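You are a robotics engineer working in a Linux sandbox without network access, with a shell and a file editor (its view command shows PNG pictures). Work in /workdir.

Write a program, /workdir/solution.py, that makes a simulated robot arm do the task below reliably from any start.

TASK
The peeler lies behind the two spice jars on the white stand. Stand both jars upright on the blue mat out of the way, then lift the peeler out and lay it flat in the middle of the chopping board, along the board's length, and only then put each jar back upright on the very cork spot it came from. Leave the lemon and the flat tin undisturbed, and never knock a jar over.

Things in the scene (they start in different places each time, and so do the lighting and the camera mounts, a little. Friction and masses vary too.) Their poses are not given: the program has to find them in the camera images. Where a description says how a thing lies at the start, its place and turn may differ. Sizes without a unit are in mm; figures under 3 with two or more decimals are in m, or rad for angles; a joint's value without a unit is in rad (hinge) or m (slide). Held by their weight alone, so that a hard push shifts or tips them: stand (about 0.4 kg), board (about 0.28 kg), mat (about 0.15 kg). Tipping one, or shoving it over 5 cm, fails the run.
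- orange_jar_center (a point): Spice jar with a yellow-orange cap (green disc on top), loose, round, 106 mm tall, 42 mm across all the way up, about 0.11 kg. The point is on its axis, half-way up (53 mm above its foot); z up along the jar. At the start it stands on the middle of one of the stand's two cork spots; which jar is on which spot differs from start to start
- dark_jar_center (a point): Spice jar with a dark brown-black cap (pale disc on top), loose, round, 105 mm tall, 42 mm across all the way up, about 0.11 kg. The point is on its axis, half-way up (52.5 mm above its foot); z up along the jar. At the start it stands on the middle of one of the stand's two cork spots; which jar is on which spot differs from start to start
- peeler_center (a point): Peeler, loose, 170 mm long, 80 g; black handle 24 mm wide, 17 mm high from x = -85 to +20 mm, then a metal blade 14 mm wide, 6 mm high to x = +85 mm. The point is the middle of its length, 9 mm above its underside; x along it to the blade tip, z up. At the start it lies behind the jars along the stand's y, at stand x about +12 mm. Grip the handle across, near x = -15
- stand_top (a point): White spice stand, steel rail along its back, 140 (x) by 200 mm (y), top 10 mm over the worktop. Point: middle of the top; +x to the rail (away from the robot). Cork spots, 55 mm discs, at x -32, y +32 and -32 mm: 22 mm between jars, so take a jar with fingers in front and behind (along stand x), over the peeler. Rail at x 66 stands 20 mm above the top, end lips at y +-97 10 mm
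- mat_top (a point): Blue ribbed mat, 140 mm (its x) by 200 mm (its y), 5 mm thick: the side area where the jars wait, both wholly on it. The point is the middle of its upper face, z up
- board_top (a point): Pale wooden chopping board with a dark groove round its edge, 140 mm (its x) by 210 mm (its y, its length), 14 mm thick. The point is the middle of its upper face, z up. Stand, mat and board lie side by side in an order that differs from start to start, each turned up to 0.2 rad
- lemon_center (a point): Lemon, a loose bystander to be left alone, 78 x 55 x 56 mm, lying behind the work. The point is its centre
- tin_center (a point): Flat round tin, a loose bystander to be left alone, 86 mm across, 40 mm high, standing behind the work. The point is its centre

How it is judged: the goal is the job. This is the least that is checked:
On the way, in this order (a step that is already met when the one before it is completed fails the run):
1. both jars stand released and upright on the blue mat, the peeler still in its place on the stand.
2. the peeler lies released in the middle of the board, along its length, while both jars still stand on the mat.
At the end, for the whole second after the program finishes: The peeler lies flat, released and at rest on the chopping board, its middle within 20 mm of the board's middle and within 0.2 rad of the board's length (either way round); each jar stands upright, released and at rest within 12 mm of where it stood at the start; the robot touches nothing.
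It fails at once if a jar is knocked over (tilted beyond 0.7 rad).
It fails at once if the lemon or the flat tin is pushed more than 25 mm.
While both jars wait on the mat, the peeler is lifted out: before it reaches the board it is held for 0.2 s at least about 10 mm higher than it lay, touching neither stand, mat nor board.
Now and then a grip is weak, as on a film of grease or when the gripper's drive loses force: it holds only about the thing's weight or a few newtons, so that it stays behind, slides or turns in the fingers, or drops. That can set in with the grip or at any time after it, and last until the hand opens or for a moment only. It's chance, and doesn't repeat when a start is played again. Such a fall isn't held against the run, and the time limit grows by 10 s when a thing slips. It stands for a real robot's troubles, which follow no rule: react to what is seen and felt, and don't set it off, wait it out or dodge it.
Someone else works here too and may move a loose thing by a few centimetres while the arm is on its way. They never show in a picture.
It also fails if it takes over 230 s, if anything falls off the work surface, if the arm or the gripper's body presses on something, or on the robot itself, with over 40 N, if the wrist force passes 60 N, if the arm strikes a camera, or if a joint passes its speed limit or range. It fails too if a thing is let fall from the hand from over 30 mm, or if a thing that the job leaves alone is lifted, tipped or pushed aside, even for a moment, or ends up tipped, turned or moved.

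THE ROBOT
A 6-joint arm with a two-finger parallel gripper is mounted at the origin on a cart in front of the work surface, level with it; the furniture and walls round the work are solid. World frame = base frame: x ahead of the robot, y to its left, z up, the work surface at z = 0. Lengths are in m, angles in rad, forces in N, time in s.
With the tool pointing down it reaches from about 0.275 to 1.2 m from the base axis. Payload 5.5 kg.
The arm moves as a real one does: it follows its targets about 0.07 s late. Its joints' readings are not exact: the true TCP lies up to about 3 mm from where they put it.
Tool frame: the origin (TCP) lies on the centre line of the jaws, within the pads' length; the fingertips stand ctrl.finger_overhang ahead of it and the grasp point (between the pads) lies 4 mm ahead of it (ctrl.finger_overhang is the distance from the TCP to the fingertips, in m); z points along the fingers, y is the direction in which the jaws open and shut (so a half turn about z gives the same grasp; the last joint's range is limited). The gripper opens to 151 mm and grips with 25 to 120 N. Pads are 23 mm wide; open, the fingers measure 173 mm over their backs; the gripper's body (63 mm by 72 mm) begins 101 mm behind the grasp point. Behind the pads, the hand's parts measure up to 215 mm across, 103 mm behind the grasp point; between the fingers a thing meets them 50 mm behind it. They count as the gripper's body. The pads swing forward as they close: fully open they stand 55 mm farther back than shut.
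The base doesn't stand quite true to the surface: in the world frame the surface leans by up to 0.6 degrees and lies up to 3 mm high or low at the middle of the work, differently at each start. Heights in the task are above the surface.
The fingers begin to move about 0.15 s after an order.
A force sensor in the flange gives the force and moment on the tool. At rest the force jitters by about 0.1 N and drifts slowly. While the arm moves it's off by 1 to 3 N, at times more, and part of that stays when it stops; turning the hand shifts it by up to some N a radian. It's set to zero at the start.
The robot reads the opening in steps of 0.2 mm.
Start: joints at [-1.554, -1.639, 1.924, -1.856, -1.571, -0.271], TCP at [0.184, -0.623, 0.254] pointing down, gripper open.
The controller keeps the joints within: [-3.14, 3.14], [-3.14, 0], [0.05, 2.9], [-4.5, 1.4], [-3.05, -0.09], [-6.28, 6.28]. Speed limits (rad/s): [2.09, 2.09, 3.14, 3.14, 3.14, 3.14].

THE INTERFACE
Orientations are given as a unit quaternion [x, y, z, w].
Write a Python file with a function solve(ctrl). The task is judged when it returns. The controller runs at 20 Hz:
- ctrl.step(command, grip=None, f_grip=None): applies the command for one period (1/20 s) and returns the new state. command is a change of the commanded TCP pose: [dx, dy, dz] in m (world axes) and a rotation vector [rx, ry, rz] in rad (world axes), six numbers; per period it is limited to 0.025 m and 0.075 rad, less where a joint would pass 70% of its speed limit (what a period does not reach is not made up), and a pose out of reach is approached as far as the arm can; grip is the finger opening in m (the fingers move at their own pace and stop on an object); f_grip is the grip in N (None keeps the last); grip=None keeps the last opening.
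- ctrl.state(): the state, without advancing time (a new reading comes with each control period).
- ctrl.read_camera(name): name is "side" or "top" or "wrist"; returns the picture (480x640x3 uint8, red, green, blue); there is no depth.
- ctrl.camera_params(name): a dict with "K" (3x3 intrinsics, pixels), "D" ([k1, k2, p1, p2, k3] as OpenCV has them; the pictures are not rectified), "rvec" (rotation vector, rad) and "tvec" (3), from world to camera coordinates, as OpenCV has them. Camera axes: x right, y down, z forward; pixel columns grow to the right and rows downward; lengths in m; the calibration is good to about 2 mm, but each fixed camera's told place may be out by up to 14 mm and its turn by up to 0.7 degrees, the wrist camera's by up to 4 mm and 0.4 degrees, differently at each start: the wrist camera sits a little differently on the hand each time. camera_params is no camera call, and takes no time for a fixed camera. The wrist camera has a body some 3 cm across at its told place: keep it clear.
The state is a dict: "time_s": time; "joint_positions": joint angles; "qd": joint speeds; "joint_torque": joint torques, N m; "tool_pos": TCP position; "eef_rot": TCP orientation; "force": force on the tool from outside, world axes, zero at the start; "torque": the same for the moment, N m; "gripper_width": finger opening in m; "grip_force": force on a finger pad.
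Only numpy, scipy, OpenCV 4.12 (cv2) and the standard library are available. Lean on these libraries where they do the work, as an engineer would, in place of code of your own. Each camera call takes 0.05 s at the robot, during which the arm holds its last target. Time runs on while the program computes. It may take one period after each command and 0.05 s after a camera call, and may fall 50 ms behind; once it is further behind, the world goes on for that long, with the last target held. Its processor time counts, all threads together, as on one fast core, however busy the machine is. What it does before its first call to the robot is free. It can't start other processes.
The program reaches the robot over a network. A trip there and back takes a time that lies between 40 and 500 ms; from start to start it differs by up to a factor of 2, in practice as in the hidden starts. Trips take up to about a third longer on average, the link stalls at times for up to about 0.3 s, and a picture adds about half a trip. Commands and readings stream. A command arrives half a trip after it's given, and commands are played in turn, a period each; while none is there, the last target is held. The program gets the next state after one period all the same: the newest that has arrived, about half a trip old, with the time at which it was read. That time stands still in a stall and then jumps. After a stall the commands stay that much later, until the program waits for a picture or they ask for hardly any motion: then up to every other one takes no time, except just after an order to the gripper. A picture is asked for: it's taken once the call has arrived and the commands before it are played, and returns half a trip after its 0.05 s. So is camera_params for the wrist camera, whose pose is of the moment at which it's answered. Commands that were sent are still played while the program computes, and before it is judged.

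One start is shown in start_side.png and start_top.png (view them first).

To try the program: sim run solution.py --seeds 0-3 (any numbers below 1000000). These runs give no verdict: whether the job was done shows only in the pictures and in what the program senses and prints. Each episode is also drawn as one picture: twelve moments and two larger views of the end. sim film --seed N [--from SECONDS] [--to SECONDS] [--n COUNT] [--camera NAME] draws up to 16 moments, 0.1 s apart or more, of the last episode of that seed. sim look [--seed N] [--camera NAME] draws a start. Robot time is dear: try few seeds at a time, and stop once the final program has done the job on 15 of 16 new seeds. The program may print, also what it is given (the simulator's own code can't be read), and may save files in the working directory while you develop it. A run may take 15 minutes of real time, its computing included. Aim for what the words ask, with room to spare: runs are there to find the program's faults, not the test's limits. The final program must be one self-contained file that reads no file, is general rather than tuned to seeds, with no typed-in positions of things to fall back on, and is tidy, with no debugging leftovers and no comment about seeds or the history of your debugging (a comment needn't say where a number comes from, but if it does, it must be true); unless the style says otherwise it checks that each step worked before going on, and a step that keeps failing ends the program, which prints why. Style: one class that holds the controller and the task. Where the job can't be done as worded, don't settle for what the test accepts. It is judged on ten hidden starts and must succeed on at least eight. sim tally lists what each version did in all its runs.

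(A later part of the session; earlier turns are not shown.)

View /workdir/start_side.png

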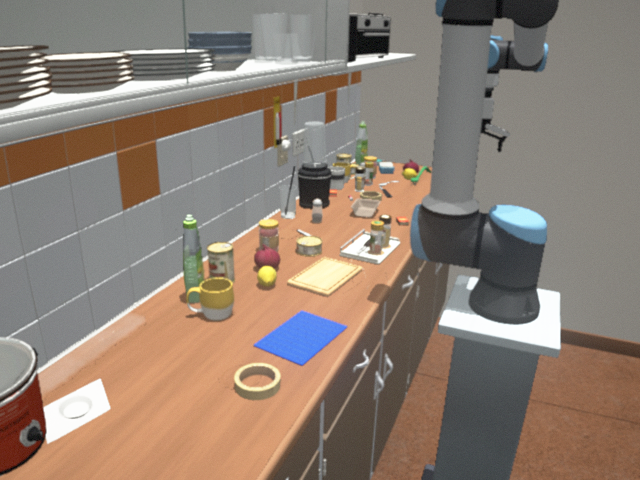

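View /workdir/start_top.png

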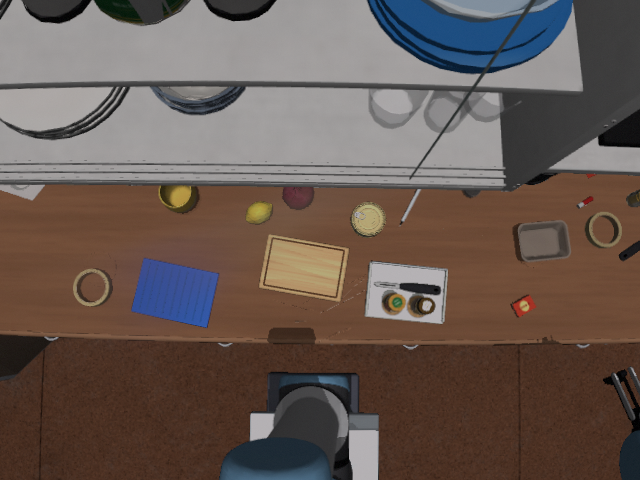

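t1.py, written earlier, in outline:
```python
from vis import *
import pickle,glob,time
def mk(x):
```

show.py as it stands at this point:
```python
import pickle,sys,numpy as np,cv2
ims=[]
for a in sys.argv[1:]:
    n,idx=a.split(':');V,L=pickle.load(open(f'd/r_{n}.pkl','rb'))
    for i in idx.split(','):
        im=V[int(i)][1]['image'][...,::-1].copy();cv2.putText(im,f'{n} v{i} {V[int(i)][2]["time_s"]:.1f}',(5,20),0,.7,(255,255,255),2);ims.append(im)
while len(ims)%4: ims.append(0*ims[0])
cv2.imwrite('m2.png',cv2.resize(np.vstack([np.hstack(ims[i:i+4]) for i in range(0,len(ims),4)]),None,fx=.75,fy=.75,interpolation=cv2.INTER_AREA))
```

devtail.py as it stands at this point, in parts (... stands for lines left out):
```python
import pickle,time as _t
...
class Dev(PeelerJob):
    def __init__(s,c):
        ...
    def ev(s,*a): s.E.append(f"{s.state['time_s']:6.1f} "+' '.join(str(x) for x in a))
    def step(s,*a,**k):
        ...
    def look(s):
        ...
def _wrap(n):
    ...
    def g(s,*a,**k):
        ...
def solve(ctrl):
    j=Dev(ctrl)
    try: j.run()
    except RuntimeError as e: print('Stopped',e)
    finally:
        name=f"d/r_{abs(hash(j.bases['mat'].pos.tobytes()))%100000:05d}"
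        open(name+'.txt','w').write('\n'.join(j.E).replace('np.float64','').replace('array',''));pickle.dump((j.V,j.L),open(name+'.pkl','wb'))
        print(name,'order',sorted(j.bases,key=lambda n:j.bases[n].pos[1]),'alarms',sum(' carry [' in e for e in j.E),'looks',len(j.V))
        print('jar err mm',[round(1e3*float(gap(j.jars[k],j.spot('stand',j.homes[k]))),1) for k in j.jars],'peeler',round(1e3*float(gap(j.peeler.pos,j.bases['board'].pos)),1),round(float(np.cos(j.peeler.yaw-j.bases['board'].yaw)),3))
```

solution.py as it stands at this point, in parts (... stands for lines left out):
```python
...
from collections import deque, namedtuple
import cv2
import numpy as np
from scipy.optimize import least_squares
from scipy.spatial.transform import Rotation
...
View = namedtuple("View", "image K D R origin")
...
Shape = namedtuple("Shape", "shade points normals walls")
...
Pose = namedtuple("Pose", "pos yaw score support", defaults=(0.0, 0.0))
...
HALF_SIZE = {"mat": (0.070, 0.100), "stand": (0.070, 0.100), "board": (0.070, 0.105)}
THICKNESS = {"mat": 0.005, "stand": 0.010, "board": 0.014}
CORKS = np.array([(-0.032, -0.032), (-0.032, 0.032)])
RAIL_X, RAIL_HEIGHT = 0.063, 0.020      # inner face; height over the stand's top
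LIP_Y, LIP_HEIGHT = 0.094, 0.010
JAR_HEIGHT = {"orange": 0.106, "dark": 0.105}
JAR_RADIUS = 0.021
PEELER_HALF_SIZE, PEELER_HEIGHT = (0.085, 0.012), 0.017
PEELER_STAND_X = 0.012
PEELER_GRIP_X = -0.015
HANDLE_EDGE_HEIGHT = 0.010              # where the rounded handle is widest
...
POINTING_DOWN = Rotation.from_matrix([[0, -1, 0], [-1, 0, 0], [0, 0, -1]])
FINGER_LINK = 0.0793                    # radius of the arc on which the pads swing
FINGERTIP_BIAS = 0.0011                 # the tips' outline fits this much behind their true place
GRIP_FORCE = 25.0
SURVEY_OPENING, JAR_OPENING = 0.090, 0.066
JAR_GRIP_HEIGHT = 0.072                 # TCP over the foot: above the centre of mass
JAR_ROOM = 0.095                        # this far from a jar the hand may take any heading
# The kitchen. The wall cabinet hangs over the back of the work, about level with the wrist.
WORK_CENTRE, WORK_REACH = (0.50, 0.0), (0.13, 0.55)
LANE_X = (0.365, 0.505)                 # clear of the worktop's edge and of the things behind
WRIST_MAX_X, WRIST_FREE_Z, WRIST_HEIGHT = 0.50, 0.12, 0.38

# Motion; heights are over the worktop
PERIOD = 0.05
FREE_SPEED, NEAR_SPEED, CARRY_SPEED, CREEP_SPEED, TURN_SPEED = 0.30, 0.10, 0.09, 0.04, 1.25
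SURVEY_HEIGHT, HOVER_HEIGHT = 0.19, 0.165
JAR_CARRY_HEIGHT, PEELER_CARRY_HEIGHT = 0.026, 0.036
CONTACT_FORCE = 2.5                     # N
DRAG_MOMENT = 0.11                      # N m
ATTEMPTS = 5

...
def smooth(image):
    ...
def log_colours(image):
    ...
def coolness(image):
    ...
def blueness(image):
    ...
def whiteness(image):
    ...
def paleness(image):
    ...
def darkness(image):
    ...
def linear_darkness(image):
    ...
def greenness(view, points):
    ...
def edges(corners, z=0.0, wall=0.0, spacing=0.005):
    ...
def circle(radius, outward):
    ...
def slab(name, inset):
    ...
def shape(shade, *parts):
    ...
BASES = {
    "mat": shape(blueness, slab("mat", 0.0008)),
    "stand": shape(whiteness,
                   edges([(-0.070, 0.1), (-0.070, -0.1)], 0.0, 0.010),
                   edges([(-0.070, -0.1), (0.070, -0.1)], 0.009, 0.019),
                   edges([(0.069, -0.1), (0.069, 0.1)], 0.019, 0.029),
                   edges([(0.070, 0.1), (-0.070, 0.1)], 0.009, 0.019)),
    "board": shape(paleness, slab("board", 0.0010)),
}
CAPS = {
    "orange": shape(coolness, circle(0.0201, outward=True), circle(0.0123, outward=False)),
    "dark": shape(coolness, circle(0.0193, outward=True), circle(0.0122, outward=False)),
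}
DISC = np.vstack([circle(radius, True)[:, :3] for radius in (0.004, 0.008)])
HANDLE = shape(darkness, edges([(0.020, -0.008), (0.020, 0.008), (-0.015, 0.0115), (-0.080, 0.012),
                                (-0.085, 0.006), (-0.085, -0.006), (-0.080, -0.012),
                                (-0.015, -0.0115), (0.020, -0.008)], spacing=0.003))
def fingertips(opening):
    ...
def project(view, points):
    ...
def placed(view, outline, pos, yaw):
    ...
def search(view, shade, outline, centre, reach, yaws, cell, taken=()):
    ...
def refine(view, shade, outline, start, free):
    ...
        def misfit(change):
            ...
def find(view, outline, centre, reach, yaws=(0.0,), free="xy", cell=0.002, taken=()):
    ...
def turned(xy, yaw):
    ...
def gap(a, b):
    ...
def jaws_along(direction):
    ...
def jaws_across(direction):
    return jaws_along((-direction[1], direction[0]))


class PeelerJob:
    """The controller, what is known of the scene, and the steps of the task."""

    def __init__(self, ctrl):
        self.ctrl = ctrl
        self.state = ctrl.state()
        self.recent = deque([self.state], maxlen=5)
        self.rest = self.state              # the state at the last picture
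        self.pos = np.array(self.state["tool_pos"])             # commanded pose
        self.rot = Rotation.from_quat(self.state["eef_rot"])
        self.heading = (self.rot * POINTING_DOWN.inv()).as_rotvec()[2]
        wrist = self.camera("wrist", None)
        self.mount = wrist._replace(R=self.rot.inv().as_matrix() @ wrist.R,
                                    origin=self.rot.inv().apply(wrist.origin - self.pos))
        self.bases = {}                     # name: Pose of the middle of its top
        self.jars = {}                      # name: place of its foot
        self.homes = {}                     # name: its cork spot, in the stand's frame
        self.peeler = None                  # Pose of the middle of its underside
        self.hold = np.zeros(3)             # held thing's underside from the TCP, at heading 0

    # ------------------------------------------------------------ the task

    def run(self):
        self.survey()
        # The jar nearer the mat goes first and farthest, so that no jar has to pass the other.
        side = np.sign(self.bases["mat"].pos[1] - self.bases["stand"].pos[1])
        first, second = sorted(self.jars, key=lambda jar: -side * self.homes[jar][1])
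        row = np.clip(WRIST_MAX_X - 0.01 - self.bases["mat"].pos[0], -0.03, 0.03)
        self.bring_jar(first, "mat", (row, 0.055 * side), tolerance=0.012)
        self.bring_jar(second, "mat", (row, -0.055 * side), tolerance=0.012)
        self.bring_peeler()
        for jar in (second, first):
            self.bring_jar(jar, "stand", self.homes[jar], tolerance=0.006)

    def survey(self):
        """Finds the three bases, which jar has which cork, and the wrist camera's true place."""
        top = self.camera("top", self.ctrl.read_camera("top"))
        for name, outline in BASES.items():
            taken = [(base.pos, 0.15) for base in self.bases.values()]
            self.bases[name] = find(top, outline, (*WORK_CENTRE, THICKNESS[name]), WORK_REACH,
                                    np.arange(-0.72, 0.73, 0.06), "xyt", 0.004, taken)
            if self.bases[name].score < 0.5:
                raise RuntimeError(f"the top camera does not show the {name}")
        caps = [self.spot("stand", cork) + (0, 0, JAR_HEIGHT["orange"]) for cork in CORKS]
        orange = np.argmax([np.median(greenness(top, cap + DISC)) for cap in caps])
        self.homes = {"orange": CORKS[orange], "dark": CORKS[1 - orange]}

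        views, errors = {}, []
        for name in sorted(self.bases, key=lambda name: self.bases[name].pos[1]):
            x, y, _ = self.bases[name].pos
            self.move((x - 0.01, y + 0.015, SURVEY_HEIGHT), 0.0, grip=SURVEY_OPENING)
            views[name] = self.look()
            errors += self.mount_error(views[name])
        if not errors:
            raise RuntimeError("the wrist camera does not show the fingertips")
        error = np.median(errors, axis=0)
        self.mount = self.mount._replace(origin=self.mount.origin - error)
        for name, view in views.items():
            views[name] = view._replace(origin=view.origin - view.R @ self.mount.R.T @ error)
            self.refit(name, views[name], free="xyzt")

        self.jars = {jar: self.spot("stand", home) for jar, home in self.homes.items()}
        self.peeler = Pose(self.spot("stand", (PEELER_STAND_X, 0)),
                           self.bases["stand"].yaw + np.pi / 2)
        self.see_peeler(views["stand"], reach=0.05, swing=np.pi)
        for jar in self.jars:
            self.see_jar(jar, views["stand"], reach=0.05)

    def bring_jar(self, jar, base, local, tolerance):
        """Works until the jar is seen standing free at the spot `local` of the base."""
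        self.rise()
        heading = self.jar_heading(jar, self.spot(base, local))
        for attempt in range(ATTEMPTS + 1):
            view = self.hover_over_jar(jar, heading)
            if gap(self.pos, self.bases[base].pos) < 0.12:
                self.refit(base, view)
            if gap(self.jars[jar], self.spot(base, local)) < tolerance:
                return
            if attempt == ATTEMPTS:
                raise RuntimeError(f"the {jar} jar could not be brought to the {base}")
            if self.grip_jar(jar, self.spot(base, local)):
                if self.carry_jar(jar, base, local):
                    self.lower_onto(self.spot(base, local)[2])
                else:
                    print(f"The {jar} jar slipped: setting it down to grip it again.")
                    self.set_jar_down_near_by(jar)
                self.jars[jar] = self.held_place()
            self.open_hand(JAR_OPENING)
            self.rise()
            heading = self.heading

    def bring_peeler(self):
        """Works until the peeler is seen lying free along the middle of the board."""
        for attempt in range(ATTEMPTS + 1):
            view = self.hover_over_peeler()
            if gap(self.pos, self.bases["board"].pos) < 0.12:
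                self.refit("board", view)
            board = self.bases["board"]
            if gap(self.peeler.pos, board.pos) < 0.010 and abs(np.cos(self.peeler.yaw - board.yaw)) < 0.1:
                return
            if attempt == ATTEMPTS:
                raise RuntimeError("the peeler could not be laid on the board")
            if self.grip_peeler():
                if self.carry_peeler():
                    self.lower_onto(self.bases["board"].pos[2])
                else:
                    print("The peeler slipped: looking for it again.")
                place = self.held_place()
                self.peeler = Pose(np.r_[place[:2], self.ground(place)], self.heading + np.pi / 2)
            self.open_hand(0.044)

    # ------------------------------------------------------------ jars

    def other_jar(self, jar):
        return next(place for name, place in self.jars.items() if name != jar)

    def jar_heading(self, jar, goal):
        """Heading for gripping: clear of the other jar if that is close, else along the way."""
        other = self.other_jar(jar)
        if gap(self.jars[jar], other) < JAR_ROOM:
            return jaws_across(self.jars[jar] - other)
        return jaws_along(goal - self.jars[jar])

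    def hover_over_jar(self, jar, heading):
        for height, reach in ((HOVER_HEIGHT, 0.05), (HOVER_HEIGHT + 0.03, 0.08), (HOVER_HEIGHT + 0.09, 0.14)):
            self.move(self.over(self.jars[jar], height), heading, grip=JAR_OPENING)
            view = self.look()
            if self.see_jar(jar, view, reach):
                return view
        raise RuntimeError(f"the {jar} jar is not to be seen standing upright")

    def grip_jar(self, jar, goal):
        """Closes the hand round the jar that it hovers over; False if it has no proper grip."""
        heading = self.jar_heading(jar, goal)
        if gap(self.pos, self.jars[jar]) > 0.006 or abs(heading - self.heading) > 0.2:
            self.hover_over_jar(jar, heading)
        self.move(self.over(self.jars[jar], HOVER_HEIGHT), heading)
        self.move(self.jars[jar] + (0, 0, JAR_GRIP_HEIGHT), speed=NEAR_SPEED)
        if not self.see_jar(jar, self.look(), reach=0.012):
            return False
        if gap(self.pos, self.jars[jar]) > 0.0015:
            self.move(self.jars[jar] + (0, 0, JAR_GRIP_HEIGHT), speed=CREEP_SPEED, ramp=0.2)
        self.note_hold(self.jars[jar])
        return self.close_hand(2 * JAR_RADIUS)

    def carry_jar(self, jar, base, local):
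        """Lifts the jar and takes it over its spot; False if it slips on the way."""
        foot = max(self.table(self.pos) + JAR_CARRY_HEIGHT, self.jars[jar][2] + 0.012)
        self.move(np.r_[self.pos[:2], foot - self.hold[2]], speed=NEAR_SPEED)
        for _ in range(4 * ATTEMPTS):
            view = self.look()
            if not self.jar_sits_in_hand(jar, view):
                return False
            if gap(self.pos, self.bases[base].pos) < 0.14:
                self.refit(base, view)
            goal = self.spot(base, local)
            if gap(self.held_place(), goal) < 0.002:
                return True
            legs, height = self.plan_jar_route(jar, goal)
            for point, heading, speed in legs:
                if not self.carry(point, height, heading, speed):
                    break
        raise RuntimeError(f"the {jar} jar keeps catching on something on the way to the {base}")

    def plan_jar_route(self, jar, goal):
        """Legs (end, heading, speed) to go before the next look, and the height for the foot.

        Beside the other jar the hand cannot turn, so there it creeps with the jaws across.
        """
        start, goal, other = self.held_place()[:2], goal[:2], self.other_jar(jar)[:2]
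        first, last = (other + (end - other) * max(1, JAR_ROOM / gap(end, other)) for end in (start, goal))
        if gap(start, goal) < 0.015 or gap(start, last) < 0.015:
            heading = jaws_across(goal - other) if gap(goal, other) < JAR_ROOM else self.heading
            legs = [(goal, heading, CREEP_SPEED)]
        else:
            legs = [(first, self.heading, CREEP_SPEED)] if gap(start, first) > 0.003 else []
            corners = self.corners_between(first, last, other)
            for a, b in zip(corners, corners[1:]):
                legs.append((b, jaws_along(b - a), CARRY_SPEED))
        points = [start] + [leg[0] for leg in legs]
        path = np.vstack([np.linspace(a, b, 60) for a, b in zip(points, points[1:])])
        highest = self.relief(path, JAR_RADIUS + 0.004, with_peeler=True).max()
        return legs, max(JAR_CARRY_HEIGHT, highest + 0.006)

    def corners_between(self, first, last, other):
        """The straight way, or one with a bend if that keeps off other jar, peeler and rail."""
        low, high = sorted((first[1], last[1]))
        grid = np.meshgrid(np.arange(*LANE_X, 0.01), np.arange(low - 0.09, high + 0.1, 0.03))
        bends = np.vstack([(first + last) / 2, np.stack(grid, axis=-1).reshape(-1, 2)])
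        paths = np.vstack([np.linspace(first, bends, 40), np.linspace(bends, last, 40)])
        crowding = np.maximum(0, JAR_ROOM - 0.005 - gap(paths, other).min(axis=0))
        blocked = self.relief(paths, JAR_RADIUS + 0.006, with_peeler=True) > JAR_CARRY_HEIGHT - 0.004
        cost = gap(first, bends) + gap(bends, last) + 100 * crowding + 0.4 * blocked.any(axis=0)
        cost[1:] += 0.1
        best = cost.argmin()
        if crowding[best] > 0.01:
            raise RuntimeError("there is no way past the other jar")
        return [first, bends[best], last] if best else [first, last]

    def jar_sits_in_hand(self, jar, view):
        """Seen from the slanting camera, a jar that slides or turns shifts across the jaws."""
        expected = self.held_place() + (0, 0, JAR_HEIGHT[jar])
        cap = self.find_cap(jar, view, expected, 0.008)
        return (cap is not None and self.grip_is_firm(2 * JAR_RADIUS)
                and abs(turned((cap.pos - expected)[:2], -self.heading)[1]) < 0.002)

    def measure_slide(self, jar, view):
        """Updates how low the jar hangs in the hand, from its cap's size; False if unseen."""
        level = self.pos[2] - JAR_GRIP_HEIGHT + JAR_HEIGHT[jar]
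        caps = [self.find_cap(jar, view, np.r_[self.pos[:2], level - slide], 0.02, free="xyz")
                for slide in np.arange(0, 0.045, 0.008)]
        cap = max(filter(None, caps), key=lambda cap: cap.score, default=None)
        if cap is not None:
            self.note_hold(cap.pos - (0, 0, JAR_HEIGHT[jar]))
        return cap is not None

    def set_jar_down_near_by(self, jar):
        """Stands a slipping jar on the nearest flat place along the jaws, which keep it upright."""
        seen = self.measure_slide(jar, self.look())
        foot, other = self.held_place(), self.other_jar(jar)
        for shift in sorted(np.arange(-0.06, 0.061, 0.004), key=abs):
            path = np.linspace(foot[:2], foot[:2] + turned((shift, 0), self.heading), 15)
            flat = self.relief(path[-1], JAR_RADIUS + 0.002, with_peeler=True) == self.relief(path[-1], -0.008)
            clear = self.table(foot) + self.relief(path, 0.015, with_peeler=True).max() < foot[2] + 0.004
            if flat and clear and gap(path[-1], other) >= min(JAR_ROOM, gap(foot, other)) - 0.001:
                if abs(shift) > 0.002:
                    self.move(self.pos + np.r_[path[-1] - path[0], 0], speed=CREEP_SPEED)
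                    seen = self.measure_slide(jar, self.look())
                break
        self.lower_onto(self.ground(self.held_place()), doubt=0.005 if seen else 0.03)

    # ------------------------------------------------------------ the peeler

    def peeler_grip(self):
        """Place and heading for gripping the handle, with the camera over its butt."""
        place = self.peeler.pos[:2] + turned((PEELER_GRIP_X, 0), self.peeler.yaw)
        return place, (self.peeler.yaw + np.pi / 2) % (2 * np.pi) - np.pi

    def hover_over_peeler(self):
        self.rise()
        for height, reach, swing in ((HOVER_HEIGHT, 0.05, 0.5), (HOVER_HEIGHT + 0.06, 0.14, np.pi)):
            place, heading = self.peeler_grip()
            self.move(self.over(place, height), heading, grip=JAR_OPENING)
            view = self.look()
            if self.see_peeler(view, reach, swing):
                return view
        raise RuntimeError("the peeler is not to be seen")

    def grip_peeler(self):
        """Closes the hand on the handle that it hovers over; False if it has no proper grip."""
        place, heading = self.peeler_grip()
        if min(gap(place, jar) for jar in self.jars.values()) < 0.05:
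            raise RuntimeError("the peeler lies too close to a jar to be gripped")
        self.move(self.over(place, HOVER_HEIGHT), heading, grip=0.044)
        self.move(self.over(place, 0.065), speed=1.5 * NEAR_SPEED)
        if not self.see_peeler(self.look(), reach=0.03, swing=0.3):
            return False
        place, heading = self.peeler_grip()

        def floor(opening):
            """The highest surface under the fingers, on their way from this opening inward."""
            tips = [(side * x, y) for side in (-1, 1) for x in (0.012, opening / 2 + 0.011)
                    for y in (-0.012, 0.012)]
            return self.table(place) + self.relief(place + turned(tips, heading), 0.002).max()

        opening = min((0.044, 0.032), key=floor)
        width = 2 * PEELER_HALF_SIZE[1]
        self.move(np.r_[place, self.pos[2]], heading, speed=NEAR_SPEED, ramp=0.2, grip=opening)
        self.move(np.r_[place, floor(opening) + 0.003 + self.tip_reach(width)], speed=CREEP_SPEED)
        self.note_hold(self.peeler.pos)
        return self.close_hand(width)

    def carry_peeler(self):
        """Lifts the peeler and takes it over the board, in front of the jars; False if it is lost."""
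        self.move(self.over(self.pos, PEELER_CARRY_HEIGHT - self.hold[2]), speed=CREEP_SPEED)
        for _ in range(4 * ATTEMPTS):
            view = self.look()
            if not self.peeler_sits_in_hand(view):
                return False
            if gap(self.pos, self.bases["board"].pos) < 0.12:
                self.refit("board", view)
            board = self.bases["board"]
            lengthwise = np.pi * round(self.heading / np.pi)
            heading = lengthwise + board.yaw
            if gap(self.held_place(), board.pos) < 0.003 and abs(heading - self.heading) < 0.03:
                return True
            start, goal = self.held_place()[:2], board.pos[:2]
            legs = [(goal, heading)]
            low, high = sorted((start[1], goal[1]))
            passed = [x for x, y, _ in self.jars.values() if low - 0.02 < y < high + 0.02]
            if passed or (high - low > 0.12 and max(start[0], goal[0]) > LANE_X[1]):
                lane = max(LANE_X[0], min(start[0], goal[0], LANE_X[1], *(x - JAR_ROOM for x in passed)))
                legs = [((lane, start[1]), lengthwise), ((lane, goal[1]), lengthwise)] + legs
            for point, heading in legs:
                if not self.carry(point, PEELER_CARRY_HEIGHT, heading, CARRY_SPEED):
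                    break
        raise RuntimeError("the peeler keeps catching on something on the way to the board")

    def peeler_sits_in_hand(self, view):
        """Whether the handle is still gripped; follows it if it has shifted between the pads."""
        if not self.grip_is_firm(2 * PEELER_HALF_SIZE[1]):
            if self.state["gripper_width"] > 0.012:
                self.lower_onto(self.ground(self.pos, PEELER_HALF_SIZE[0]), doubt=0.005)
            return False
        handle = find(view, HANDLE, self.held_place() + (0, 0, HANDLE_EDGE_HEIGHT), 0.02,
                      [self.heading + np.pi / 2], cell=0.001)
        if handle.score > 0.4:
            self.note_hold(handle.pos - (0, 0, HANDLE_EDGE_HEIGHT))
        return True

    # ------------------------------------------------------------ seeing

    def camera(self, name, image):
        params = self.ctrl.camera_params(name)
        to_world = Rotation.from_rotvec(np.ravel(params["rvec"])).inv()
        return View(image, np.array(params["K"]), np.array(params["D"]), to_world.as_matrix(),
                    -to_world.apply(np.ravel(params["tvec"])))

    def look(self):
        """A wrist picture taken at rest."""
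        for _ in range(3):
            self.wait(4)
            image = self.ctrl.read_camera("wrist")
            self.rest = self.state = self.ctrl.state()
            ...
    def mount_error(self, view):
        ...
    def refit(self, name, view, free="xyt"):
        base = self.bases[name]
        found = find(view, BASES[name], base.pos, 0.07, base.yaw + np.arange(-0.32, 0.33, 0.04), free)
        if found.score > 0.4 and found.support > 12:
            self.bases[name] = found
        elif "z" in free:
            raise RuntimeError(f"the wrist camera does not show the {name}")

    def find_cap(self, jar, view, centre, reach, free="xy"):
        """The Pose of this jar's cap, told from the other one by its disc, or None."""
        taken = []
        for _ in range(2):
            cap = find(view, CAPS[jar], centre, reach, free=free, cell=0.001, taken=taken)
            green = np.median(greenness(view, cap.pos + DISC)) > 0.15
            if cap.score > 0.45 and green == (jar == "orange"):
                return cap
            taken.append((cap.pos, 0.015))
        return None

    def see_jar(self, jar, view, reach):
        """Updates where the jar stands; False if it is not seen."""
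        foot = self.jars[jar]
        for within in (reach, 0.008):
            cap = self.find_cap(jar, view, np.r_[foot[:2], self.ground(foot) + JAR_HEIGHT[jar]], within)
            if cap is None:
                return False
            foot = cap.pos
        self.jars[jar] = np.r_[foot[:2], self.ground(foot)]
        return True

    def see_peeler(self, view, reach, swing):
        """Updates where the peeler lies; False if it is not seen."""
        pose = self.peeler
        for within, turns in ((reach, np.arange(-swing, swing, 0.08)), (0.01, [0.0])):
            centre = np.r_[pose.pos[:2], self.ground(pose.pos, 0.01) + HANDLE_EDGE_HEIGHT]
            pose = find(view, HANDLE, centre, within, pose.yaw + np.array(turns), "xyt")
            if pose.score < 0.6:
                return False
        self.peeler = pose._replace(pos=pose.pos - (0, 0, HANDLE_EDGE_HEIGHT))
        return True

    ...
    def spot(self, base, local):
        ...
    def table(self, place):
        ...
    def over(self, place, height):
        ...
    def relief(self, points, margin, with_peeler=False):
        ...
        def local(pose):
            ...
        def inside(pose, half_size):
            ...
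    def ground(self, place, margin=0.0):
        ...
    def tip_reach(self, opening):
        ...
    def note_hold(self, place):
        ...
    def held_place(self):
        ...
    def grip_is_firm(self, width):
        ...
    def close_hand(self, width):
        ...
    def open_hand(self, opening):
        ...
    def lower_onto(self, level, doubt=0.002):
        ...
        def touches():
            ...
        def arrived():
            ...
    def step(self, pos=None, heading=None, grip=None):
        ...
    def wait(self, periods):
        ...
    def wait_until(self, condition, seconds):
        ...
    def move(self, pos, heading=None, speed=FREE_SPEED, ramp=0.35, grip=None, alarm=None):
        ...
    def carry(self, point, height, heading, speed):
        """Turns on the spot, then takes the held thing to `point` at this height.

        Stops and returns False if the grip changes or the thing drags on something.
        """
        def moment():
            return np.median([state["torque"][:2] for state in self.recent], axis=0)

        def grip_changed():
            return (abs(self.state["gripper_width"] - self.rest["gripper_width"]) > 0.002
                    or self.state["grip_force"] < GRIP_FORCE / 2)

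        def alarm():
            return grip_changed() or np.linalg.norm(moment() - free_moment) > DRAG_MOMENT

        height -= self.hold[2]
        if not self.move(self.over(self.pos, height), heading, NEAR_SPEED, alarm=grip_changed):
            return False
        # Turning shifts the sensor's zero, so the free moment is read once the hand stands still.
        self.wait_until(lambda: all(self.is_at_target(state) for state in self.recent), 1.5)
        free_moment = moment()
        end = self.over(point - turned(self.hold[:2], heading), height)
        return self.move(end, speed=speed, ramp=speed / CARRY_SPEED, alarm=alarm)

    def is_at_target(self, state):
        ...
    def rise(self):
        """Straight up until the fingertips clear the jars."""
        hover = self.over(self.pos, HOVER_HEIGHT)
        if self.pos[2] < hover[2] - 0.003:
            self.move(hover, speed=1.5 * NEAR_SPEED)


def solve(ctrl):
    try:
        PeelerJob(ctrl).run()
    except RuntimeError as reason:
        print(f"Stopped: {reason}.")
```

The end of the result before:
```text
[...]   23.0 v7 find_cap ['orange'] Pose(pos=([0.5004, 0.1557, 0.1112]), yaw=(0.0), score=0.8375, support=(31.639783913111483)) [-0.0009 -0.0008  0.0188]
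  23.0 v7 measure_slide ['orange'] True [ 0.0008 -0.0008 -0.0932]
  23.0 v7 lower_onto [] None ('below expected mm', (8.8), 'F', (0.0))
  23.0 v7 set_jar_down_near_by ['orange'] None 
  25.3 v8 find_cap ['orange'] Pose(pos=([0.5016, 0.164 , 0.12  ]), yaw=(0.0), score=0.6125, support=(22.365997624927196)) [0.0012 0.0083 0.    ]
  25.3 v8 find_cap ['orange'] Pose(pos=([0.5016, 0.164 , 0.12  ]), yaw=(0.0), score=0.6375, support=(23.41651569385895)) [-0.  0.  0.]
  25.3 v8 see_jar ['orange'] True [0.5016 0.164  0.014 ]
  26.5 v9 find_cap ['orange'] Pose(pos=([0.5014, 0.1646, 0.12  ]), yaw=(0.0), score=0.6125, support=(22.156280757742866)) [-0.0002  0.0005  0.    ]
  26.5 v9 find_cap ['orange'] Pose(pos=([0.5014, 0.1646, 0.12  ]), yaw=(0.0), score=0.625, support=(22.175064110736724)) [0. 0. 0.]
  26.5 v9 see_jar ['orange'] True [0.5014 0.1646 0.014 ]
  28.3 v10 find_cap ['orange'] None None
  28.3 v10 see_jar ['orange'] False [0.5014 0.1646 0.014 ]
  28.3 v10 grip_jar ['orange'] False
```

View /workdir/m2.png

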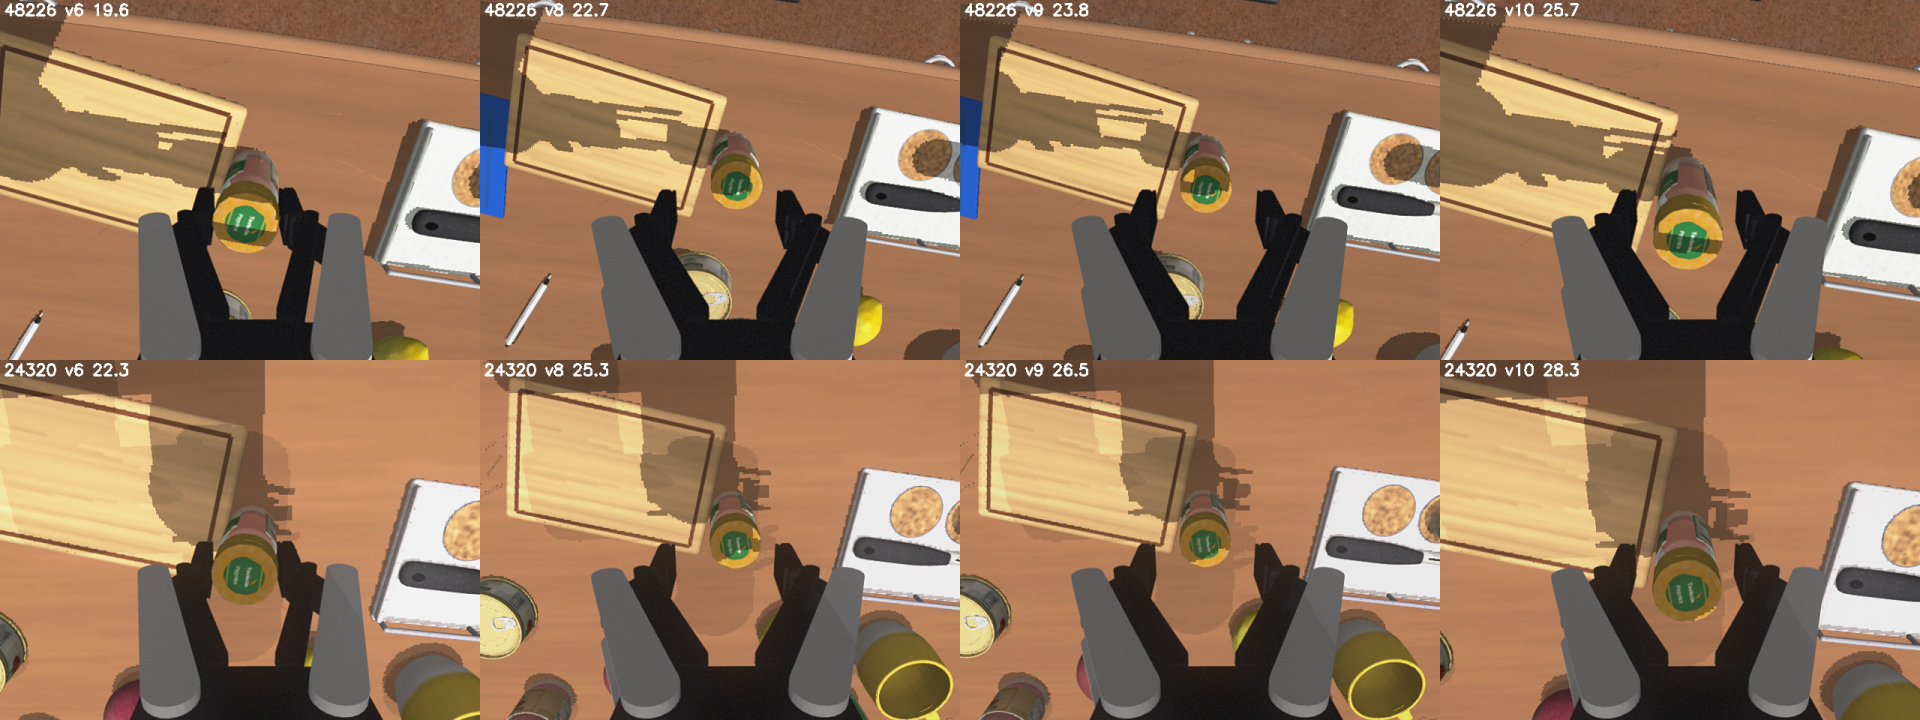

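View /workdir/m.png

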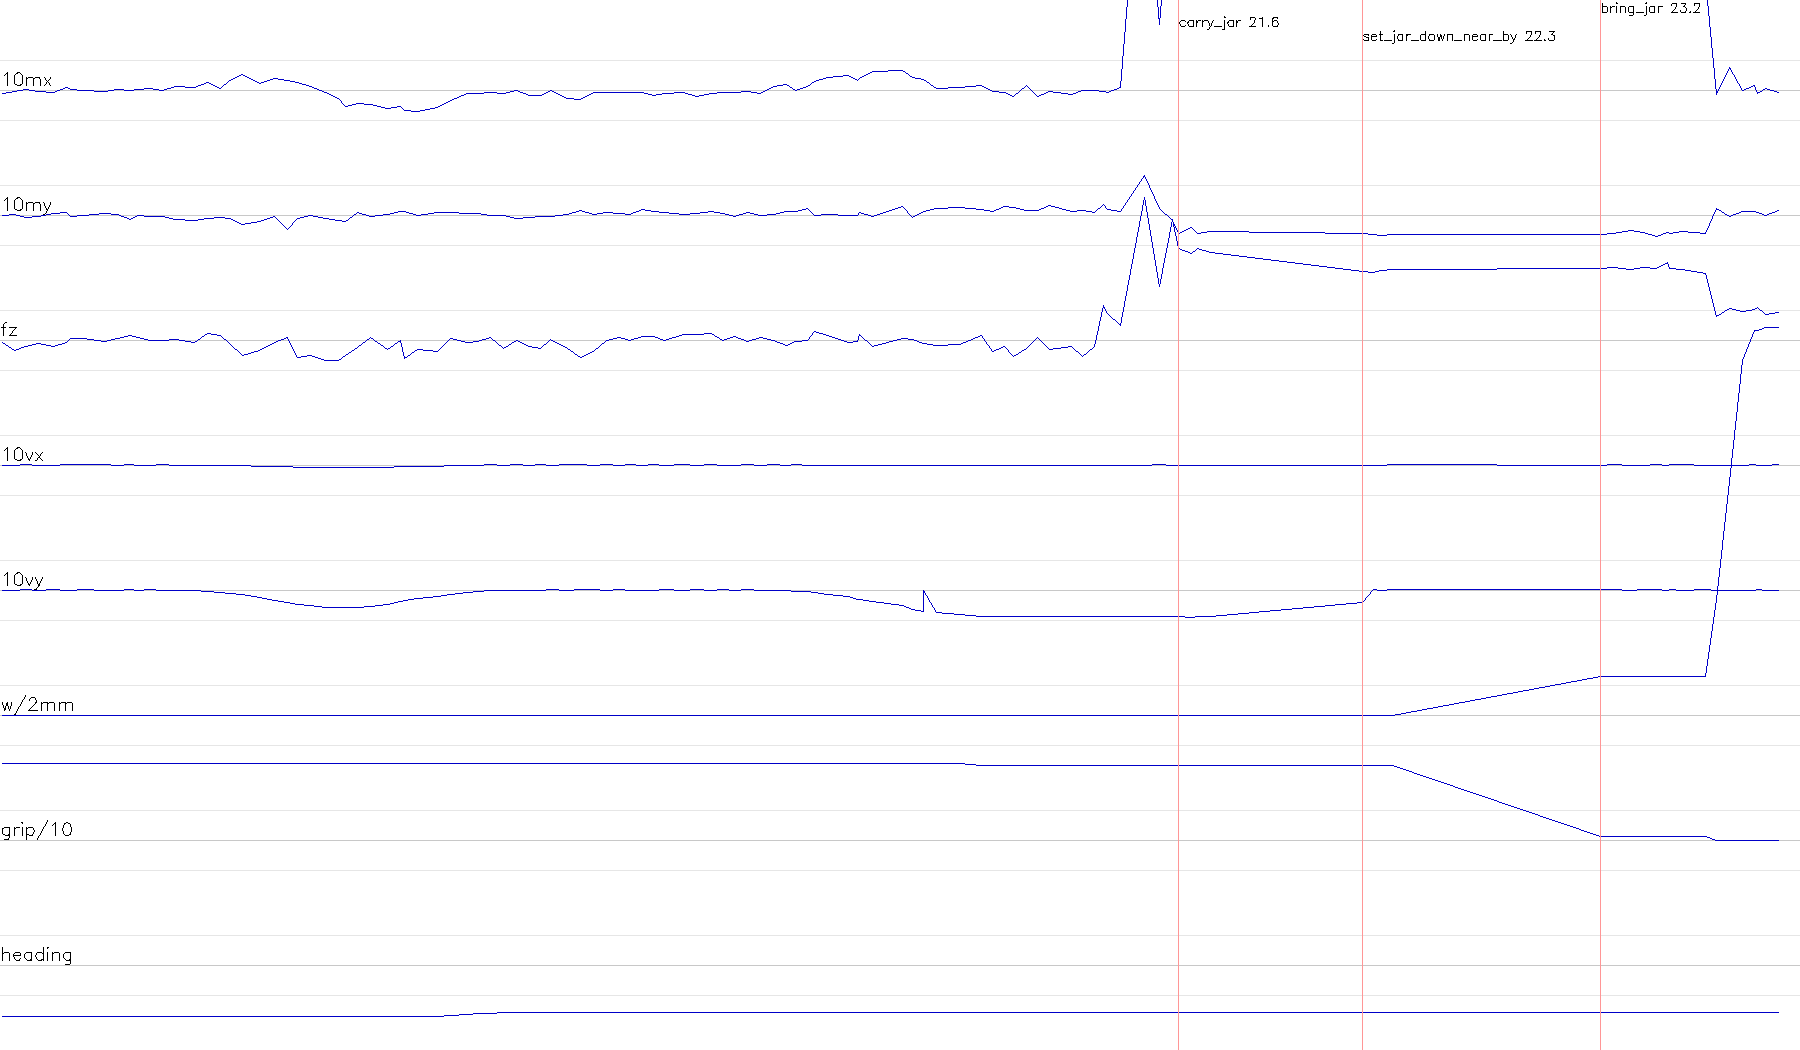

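```bash
cd /workdir; cat > t5.py <<'E'
import pickle,sys,glob,numpy as np,cv2
from solution import *
from t1 import mk
np.set_printoptions(precision=4,suppress=True)
for n,zs in(('24320',.0038),('48226',.0085)):
  V,L=pickle.load(open(f'd/r_{n}.pkl','rb'))
  print(open(f'd/r_{n}.txt').read().split("refit ['stand']")[1][:60])
  for i in (3,4,5,8,9,10):
    v=View(**V[i][1]);p=V[i][2]['tool_pos']
    for jar in CAPS:
      c=p[:2]+(0,.064*(jar=='dark'))
      if jar=='dark' and i>3: continue
      out=[find(v,CAPS[jar],np.r_[c,z],.02,free='xyz',cell=.001) for z in (.105,.12,.13)]
      print(n,i,jar,[(round(float(o.pos[2]-JAR_HEIGHT[jar])*1e3,1),round(o.score,2)) for o in out])
E
python3 t5.py
```

```text
 None Pose(pos=([0.5494, 0.3875, 0.0097]), yaw=(-0.154792786
24320 3 orange [(10.8, 0.97), (10.7, 0.97), (10.8, 0.97)]
24320 3 dark [(9.7, 0.79), (10.1, 0.78), (10.4, 0.81)]
24320 4 orange [(9.5, 0.96), (9.5, 0.96), (9.6, 0.96)]
24320 5 orange [(25.0, 0.9), (24.9, 0.91), (24.7, 0.9)]
24320 8 orange [(0.0, 0.9), (0.1, 0.89), (0.3, 0.9)]
24320 9 orange [(0.0, 0.89), (0.2, 0.89), (0.4, 0.89)]
24320 10 orange [(0.4, 0.85), (0.3, 0.85), (27.6, 0.33)]
 None Pose(pos=([0.4433, 0.2184, 0.0085]), yaw=(-0.053657720
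48226 3 orange [(9.7, 0.89), (9.8, 0.9), (9.8, 0.9)]
48226 3 dark [(9.8, 0.84), (9.9, 0.82), (10.1, 0.84)]
48226 4 orange [(9.2, 0.95), (9.1, 0.91), (8.9, 0.91)]
48226 5 orange [(23.3, 0.76), (25.0, 0.88), (24.9, 0.86)]
48226 8 orange [(-3.4, 0.89), (-3.5, 0.88), (-3.3, 0.89)]
48226 9 orange [(-3.7, 0.89), (-3.8, 0.89), (-4.0, 0.86)]
48226 10 orange [(-3.4, 0.93), (-3.4, 0.9), (25.0, 0.39)]
```

```bash
cd /workdir; python3 - <<'E'
s=open('solution.py').read()
def rep(a,b,n=1):
    global s
    assert s.count(a)==n,(a,s.count(a)); s=s.replace(a,b)
rep('''            view = self.hover_over_jar(jar, heading)
            if gap(self.pos, self.bases[base].pos) < 0.12:
                self.refit(base, view)
''','''            self.hover_over_jar(jar, heading)
''')
rep('''            view = self.hover_over_peeler()
            if gap(self.pos, self.bases["board"].pos) < 0.12:
                self.refit("board", view)
''','''            self.hover_over_peeler()
''')
rep('''            view = self.look()
            if self.see_jar(jar, view, reach):
                return view
''','''            view = self.look()
            self.refit_near_bases(view)
            if self.see_jar(jar, view, reach):
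                return
''')
rep('''            view = self.look()
            if self.see_peeler(view, reach, swing):
                return view
''','''            view = self.look()
            self.refit_near_bases(view)
            if self.see_peeler(view, reach, swing):
                return
''')
rep('''            if not self.jar_sits_in_hand(jar, view):
                return False
            if gap(self.pos, self.bases[base].pos) < 0.14:
                self.refit(base, view)
''','''            self.refit_near_bases(view)
            if not self.jar_sits_in_hand(jar, view):
                return False
''')
rep('''            if not self.peeler_sits_in_hand(view):
                return False
            if gap(self.pos, self.bases["board"].pos) < 0.12:
                self.refit("board", view)
''','''            self.refit_near_bases(view)
            if not self.peeler_sits_in_hand(view):
                return False
''')
rep('''    def find_cap(self''','''    def refit_near_bases(self, view):
        """Follows a base that someone, or a dragging jar, has shifted."""
        for name, base in self.bases.items():
            if gap(self.pos, base.pos) < 0.15:
                self.refit(name, view)

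    def find_cap(self''')
a=s.index('        foot = self.jars[jar]\n        for within');b=s.index('    def see_peeler')
s=s[:a]+'''        up = np.array([0, 0, JAR_HEIGHT[jar]])
        cap = self.find_cap(jar, view, self.jars[jar] + up, reach, free="xyz")
        if cap is None:
            return False
        # A known surface gives the height more finely than the cap's size does.
        level = np.r_[cap.pos[:2], self.ground(cap.pos)] + up
        if abs(level[2] - cap.pos[2]) < 0.005:
            cap = self.find_cap(jar, view, level, 0.006) or cap
        self.jars[jar] = cap.pos - up
        return True

'''+s[b:]
rep('''        else:
            legs = [(first, self.heading, CREEP_SPEED)] if gap(start, first) > 0.003 else []
            corners = self.corners_between(first, last, other)
            for a, b in zip(corners, corners[1:]):
                legs.append((b, jaws_along(b - a), CARRY_SPEED))
''','''        else:
            corner = self.next_corner(first, last, other)
            heading = jaws_along(corner - first)
            if gap(start, first) > 0.005:
                legs = [(first, self.heading, CREEP_SPEED), (first, heading, CREEP_SPEED)]
            else:
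                legs = [(self.stop_before_edge(start, corner), heading, JAR_SPEED)]
''')
rep('''    def corners_between(self, first, last, other):
        """The straight way, or one with a bend if that keeps off other jar, peeler and rail."""''','''    def next_corner(self, first, last, other):
        """`last`, or a bend on the way to it if that keeps off the other jar, peeler and rail."""''')
rep('''        cost[1:] += 0.1
''','''        cost[1:] += np.where(gap(first, bends[1:]) > 0.015, 0.1, np.inf)
''')
rep('''        return [first, bends[best], last] if best else [first, last]
''','''        return bends[best] if best else last

    def stop_before_edge(self, start, end):
        """A jar that has slid down would ram the next rising edge: stop short of it, for a look."""
        length = gap(start, end)
        along = (end - start) / length
        path = start + np.arange(0.02, length - 0.01, 0.003)[:, None] * along
        ahead = self.relief(path + (JAR_RADIUS + 0.008) * along, 0.005)
        rises = np.flatnonzero(np.diff(ahead) > 0.007)
        return path[rises[0]] if len(rises) else end
''')
rep("FREE_SPEED, NEAR_SPEED, CARRY_SPEED, CREEP_SPEED, TURN_SPEED = 0.30, 0.10, 0.09, 0.04, 1.25",
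"FREE_SPEED, NEAR_SPEED, CREEP_SPEED, TURN_SPEED = 0.30, 0.10, 0.04, 1.25\nJAR_SPEED, PEELER_SPEED, CARRY_ACCELERATION = 0.075, 0.09, 0.09")
rep("ramp=speed / CARRY_SPEED","ramp=speed / CARRY_ACCELERATION")
rep("heading, CARRY_SPEED):","heading, PEELER_SPEED):")
a=s.index('    def peeler_sits_in_hand');b=s.index('    # ------------------------------------------------------------ seeing')
s=s[:a]+'''    def peeler_sits_in_hand(self, view):
        """Whether it is gripped as before; a handle that has slid or tipped shows at another height."""
        expected = self.held_place() + (0, 0, HANDLE_EDGE_HEIGHT)
        handle = find(view, HANDLE, expected, 0.02, [self.heading + np.pi / 2], "xyz", cell=0.001)
        sunk = expected[2] - handle.pos[2]
        steady = handle.score > 0.5 and abs(sunk) < 0.005
        if steady:
            self.note_hold(np.r_[handle.pos[:2], self.held_place()[2]])
        elif handle.score > 0.3:
            self.hold[2] -= np.clip(sunk, 0, PEELER_HEIGHT)
        return steady and self.grip_is_firm(2 * PEELER_HALF_SIZE[1])

    def set_peeler_down(self):
        """Lowers a slipping peeler, if it is still between the pads, on to what lies below it."""
        if self.state["gripper_width"] > PEELER_HALF_SIZE[1]:
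            ends = self.held_place()[:2] + turned([(0, -0.075), (0, 0.075)], self.heading)
            below = max(self.relief(np.linspace(*ends, 20), PEELER_HALF_SIZE[1]).max(),
                        self.relief(self.pos, 0.035))
            self.lower_onto(self.table(self.pos) + below, doubt=0.005)

'''+s[b:]
rep('''                    print("The peeler slipped: looking for it again.")
''','''                    print("The peeler slipped: letting go to grip it again.")
                    self.set_peeler_down()
''')
open('solution.py','w').write(s)
d=open('devtail.py').read()
d=d.replace("def solve(ctrl):","""_find=find
def find(view,outline,centre,*a,**k):
    r=_find(view,outline,centre,*a,**k)
    if outline is HANDLE and 'xyz' in a: JOB[0].ev('handle in hand',r.pos-centre,round(r.score,2))
    return r
JOB=[]
def solve(ctrl):""").replace("j=Dev(ctrl)","j=Dev(ctrl);JOB.append(j)")
open('devtail.py','w').write(d)
E
rm d/r_*; (cat solution.py devtail.py slip.py; echo 'PLAN=[(.15,9999),(.002,9999),(.15,9999),(.25,5),(.12,9999)]') > devslip.py; sim run devslip.py --seeds 2,5 ; grep -hE "LOOSE| carry \[|plan_|lower_onto|measure|sits.*False|see_.*False|handle in" d/r_*.txt | cut -c1-180
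```

```text
seed 2: stopped at 7.52 s: the program stopped with an error, or used up its computing time (7.52 s, 0.34 s of it while the program computed)
  peaks (forces smoothed over 0.04 s; joint_speed as a share of its limit): {'wrist_N': 2.87, 'joint_speed': 0.33}; upsets: ['mat was moved 19 mm at 2.7 s']
  printed:
    Traceback (most recent call last):
      File "/workdir/devslip.py", line 877, in solve
        try: j.run()
             ~~~~~^^
      File "/workdir/devslip.py", line 295, in run
        self.survey()
        ~~~~~~~~~~~^^
      File "/workdir/devslip.py", line 862, in g
        r=f(s,*a,**k);s.tag=old
      File "/workdir/devslip.py", line 336, in survey
        self.see_peeler(views["stand"], reach=0.05, swing=np.pi)
        ~~~~~~~~~~~~~~~^^^^^^^^^^^^^^^^^^^^^^^^^^^^^^^^^^^^^^^^^
      File "/workdir/devslip.py", line 862, in g
        r=f(s,*a,**k);s.tag=old
      File "/workdir/devslip.py", line 672, in see_peeler
        pose = find(view, HANDLE, centre, within, pose.yaw + np.array(turns), "xyt")
      File "/workdir/devslip.py", line 872, in find
        if outline is HANDLE and 'xyz' in a: JOB[0].ev('handle in hand',r.pos-centre,round(r.score,2))
                                 ^^^^^^^^^^
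    ValueError: The truth value of an array with more than one element is ambiguous. Use a.any() or a.all()
    d/r_55865 order ['mat', 'board', 'stand'] alarms 0 looks 3
    jar err mm [0.0, 0.0] peeler 314.0 -0.128
seed 5: stopped at 7.41 s: the program stopped with an error, or used up its computing time (7.41 s, 0.33 s of it while the program computed)
  peaks (forces smoothed over 0.04 s; joint_speed as a share of its limit): {'wrist_N': 5.01, 'joint_speed': 0.33}
  printed:
    Traceback (most recent call last):
      File "/workdir/devslip.py", line 877, in solve
        try: j.run()
             ~~~~~^^
      File "/workdir/devslip.py", line 295, in run
        self.survey()
        ~~~~~~~~~~~^^
      File "/workdir/devslip.py", line 862, in g
        r=f(s,*a,**k);s.tag=old
      File "/workdir/devslip.py", line 336, in survey
        self.see_peeler(views["stand"], reach=0.05, swing=np.pi)
        ~~~~~~~~~~~~~~~^^^^^^^^^^^^^^^^^^^^^^^^^^^^^^^^^^^^^^^^^
      File "/workdir/devslip.py", line 862, in g
        r=f(s,*a,**k);s.tag=old
      File "/workdir/devslip.py", line 672, in see_peeler
        pose = find(view, HANDLE, centre, within, pose.yaw + np.array(turns), "xyt")
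      File "/workdir/devslip.py", line 872, in find
        if outline is HANDLE and 'xyz' in a: JOB[0].ev('handle in hand',r.pos-centre,round(r.score,2))
                                 ^^^^^^^^^^
    ValueError: The truth value of an array with more than one element is ambiguous. Use a.any() or a.all()
    d/r_01512 order ['stand', 'mat', 'board'] alarms 0 looks 3
    jar err mm [0.0, 0.0] peeler 567.6 -0.111
seed 2 drawn, picture: /workdir/pics/film_18_2.png
seed 5 drawn, picture: /workdir/pics/film_18_5.png
2 run
```

```bash
cd /workdir; sed -i "s/and 'xyz' in a:/and a[2]=='xyz':/" devtail.py
rm d/r_*; (cat solution.py devtail.py slip.py; echo 'PLAN=[(.15,9999),(.002,9999),(.15,9999),(.25,5),(.12,9999)]') > devslip.py; sim run devslip.py --seeds 2,5 ; grep -hE "LOOSE| carry \[|plan_|lower_onto|measure|sits.*False|see_.*False|handle in" d/r_*.txt | cut -c1-180
```

```text
seed 2: ran (128.22 s, 4.27 s of it while the program computed)
  peaks (forces smoothed over 0.04 s; joint_speed as a share of its limit): {'wrist_N': 11.41, 'joint_speed': 0.38}; upsets: ['mat was moved 19 mm at 2.7 s']
  printed:
    The orange jar slipped: setting it down to grip it again.
    The dark jar slipped: setting it down to grip it again.
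    The peeler slipped: letting go to grip it again.
    Stopped the peeler could not be laid on the board
    d/r_04973 order ['mat', 'board', 'stand'] alarms 0 looks 40
    jar err mm [603.2, 560.0] peeler 111.2 0.051
seed 5: ran (101.91 s, 3.8 s of it while the program computed)
  peaks (forces smoothed over 0.04 s; joint_speed as a share of its limit): {'wrist_N': 14.92, 'joint_speed': 0.46}
  printed:
    The dark jar slipped: setting it down to grip it again.
    The orange jar slipped: setting it down to grip it again.
    The peeler slipped: letting go to grip it again.
    Stopped the peeler is not to be seen
    d/r_30839 order ['stand', 'mat', 'board'] alarms 1 looks 32
    jar err mm [234.9, 280.1] peeler 0.1 0.001
seed 2 drawn, picture: /workdir/pics/film_20_2.png
seed 5 drawn, picture: /workdir/pics/film_20_5.png
2 run
  13.4 v5 plan_jar_route ['orange'] ([(([0.4099, 0.1564]), (-0.05734287278417227), 0.04), (([0.4099, 0.1564]), (-1.4442032150214064), 0.04)], 0.026) 
  17.9 v6 plan_jar_route ['orange'] ([(([0.4238, 0.0473]), (-1.4442032150214064), 0.075)], (0.026000000000000002)) 
  19.8 LOOSE [0.4226 0.0544 0.0953] 9999
  21.2 v7 jar_sits_in_hand ['orange'] False 
  22.1 v8 measure_slide ['orange'] True [ 0.0001  0.0043 -0.0975]
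  24.5 v8 lower_onto [] None ('below expected mm', (4.5), 'F', (0.2))
  31.7 v11 plan_jar_route ['orange'] ([(([ 0.4819, -0.4096]), (-1.4538122051371052), 0.075)], 0.026) 
  42.1 v12 lower_onto [] None ('below expected mm', (1.0), 'F', (6.7))
  51.0 LOOSE [0.4145 0.2514 0.0827] 9999
  52.2 v16 jar_sits_in_hand ['dark'] False 
  53.0 v17 measure_slide ['dark'] True [-0.0006 -0.0007 -0.087 ]
  56.1 v17 lower_onto [] None ('below expected mm', (5.0), 'F', (0.5))
  62.5 v20 plan_jar_route ['dark'] ([(([0.4147, 0.1628]), (-1.5665016751542955), 0.075)], 0.026) 
  66.3 v21 plan_jar_route ['dark'] ([(([0.415 , 0.0902]), (-1.5665016751542955), 0.075)], (0.026000000000000002)) 
  69.0 v22 plan_jar_route ['dark'] ([(([0.4242, 0.0472]), (-1.3611413949036253), 0.075)], 0.026) 
  72.2 v23 plan_jar_route ['dark'] ([(([ 0.498 , -0.2998]), (-1.3611413949036253), 0.075)], 0.026) 
  81.1 v24 lower_onto [] None ('below expected mm', (1.0), 'F', (12.7))
  92.0 handle in hand [-0.0003 -0.0022 -0.0026] 0.73
  94.9 LOOSE [0.4445 0.0782 0.0575] 9999
  98.3 handle in hand [-0.0181  0.0059 -0.0058] 0.3
  98.3 v29 peeler_sits_in_hand [] False [-0.0002  0.0127 -0.0298]
 103.8 v29 lower_onto [] None ('below expected mm', (4.0), 'F', (-0.6))
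 106.7 v30 see_peeler [] False Pose(pos=([ 0.426 , -0.108 ,  0.0103]), yaw=(1.3899546372494902), score=0.0, support=0.0)
 113.0 v32 see_peeler [] False Pose(pos=([0.4294, 0.0079, 0.011 ]), yaw=(-1.7190345974558476), score=0.7108433734939759, support=(6.885240478034449))
 117.1 v34 see_peeler [] False Pose(pos=([0.4309, 0.0163, 0.0111]), yaw=(-1.7089319468930662), score=0.6626506024096386, support=(8.320714465511804))
 120.9 v36 see_peeler [] False Pose(pos=([0.4309, 0.0163, 0.0111]), yaw=(-1.7049867564631245), score=0.6506024096385542, support=(8.886592588302156))
 124.7 v38 see_peeler [] False Pose(pos=([0.4309, 0.0163, 0.0111]), yaw=(-1.7109158889904097), score=0.6626506024096386, support=(9.310167152156563))
  14.2 v5 plan_jar_route ['dark'] ([(([ 0.41  , -0.1256]), (-0.09968282389121086), 0.04), (([ 0.41  , -0.1256]), (-1.406006195137075), 0.04)], 0.026) 
  18.3 v6 plan_jar_route ['dark'] ([(([ 0.405 , -0.0956]), (-1.406006195137075), 0.075)], (0.026000000000000002)) 
  20.3 v7 plan_jar_route ['dark'] ([(([0.4959, 0.1093]), (-1.988281726709833), 0.075)], (0.026000000000000002)) 
  23.0 LOOSE [ 0.435  -0.0273  0.095 ] 9999
  23.7 v7 carry [] False (([0.4562, 0.0205, 0.0955]), (-1.99))
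  24.3 v8 jar_sits_in_hand ['dark'] False 
  25.0 v9 measure_slide ['dark'] True [ 0.001   0.0024 -0.0908]
  27.5 v9 lower_onto [] None ('below expected mm', (4.0), 'F', (0.1))
  34.1 v12 plan_jar_route ['dark'] ([(([0.4959, 0.1101]), (-1.9524012854276487), 0.075)], 0.026) 
  39.0 v13 lower_onto [] None ('below expected mm', (0.0), 'F', (13.5))
  46.1 LOOSE [ 0.4007 -0.2198  0.0793] 9999
  47.1 v17 jar_sits_in_hand ['orange'] False 
  47.8 v18 measure_slide ['orange'] True [ 0.0002  0.0004 -0.0894]
  49.1 v18 lower_onto [] None ('below expected mm', (4.4), 'F', (-0.4))
  55.1 v21 plan_jar_route ['orange'] ([(([ 0.3963, -0.1282]), (-1.5250626366153783), 0.075)], 0.026) 
  58.8 v22 plan_jar_route ['orange'] ([(([ 0.415 , -0.0682]), (-1.87313692352173), 0.075)], (0.026000000000000002)) 
  62.2 v23 plan_jar_route ['orange'] ([(([0.4833, 0.0009]), (-2.3499005368127364), 0.075)], (0.026000000000000002)) 
  68.6 v24 lower_onto [] None ('below expected mm', (2.0), 'F', (2.5))
  78.8 handle in hand [ 0.0001 -0.0001  0.001 ] 0.77
  82.5 LOOSE [ 0.3891 -0.1422  0.0557] 9999
  92.0 handle in hand [-0.0229 -0.0022  0.0215] 0.18
  92.0 v29 peeler_sits_in_hand [] False [ 0.0001  0.0149 -0.0241]
  96.2 v29 lower_onto [] None ('below expected mm', (3.0), 'F', (13.5))
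  98.8 v30 see_peeler [] False Pose(pos=([0.461 , 0.3764, 0.0141]), yaw=(1.3859702628116852), score=0.0, support=0.0)
 100.1 v31 see_peeler [] False Pose(pos=([0.461 , 0.3764, 0.0141]), yaw=(1.3859702628116852), score=0.0, support=0.0)
```

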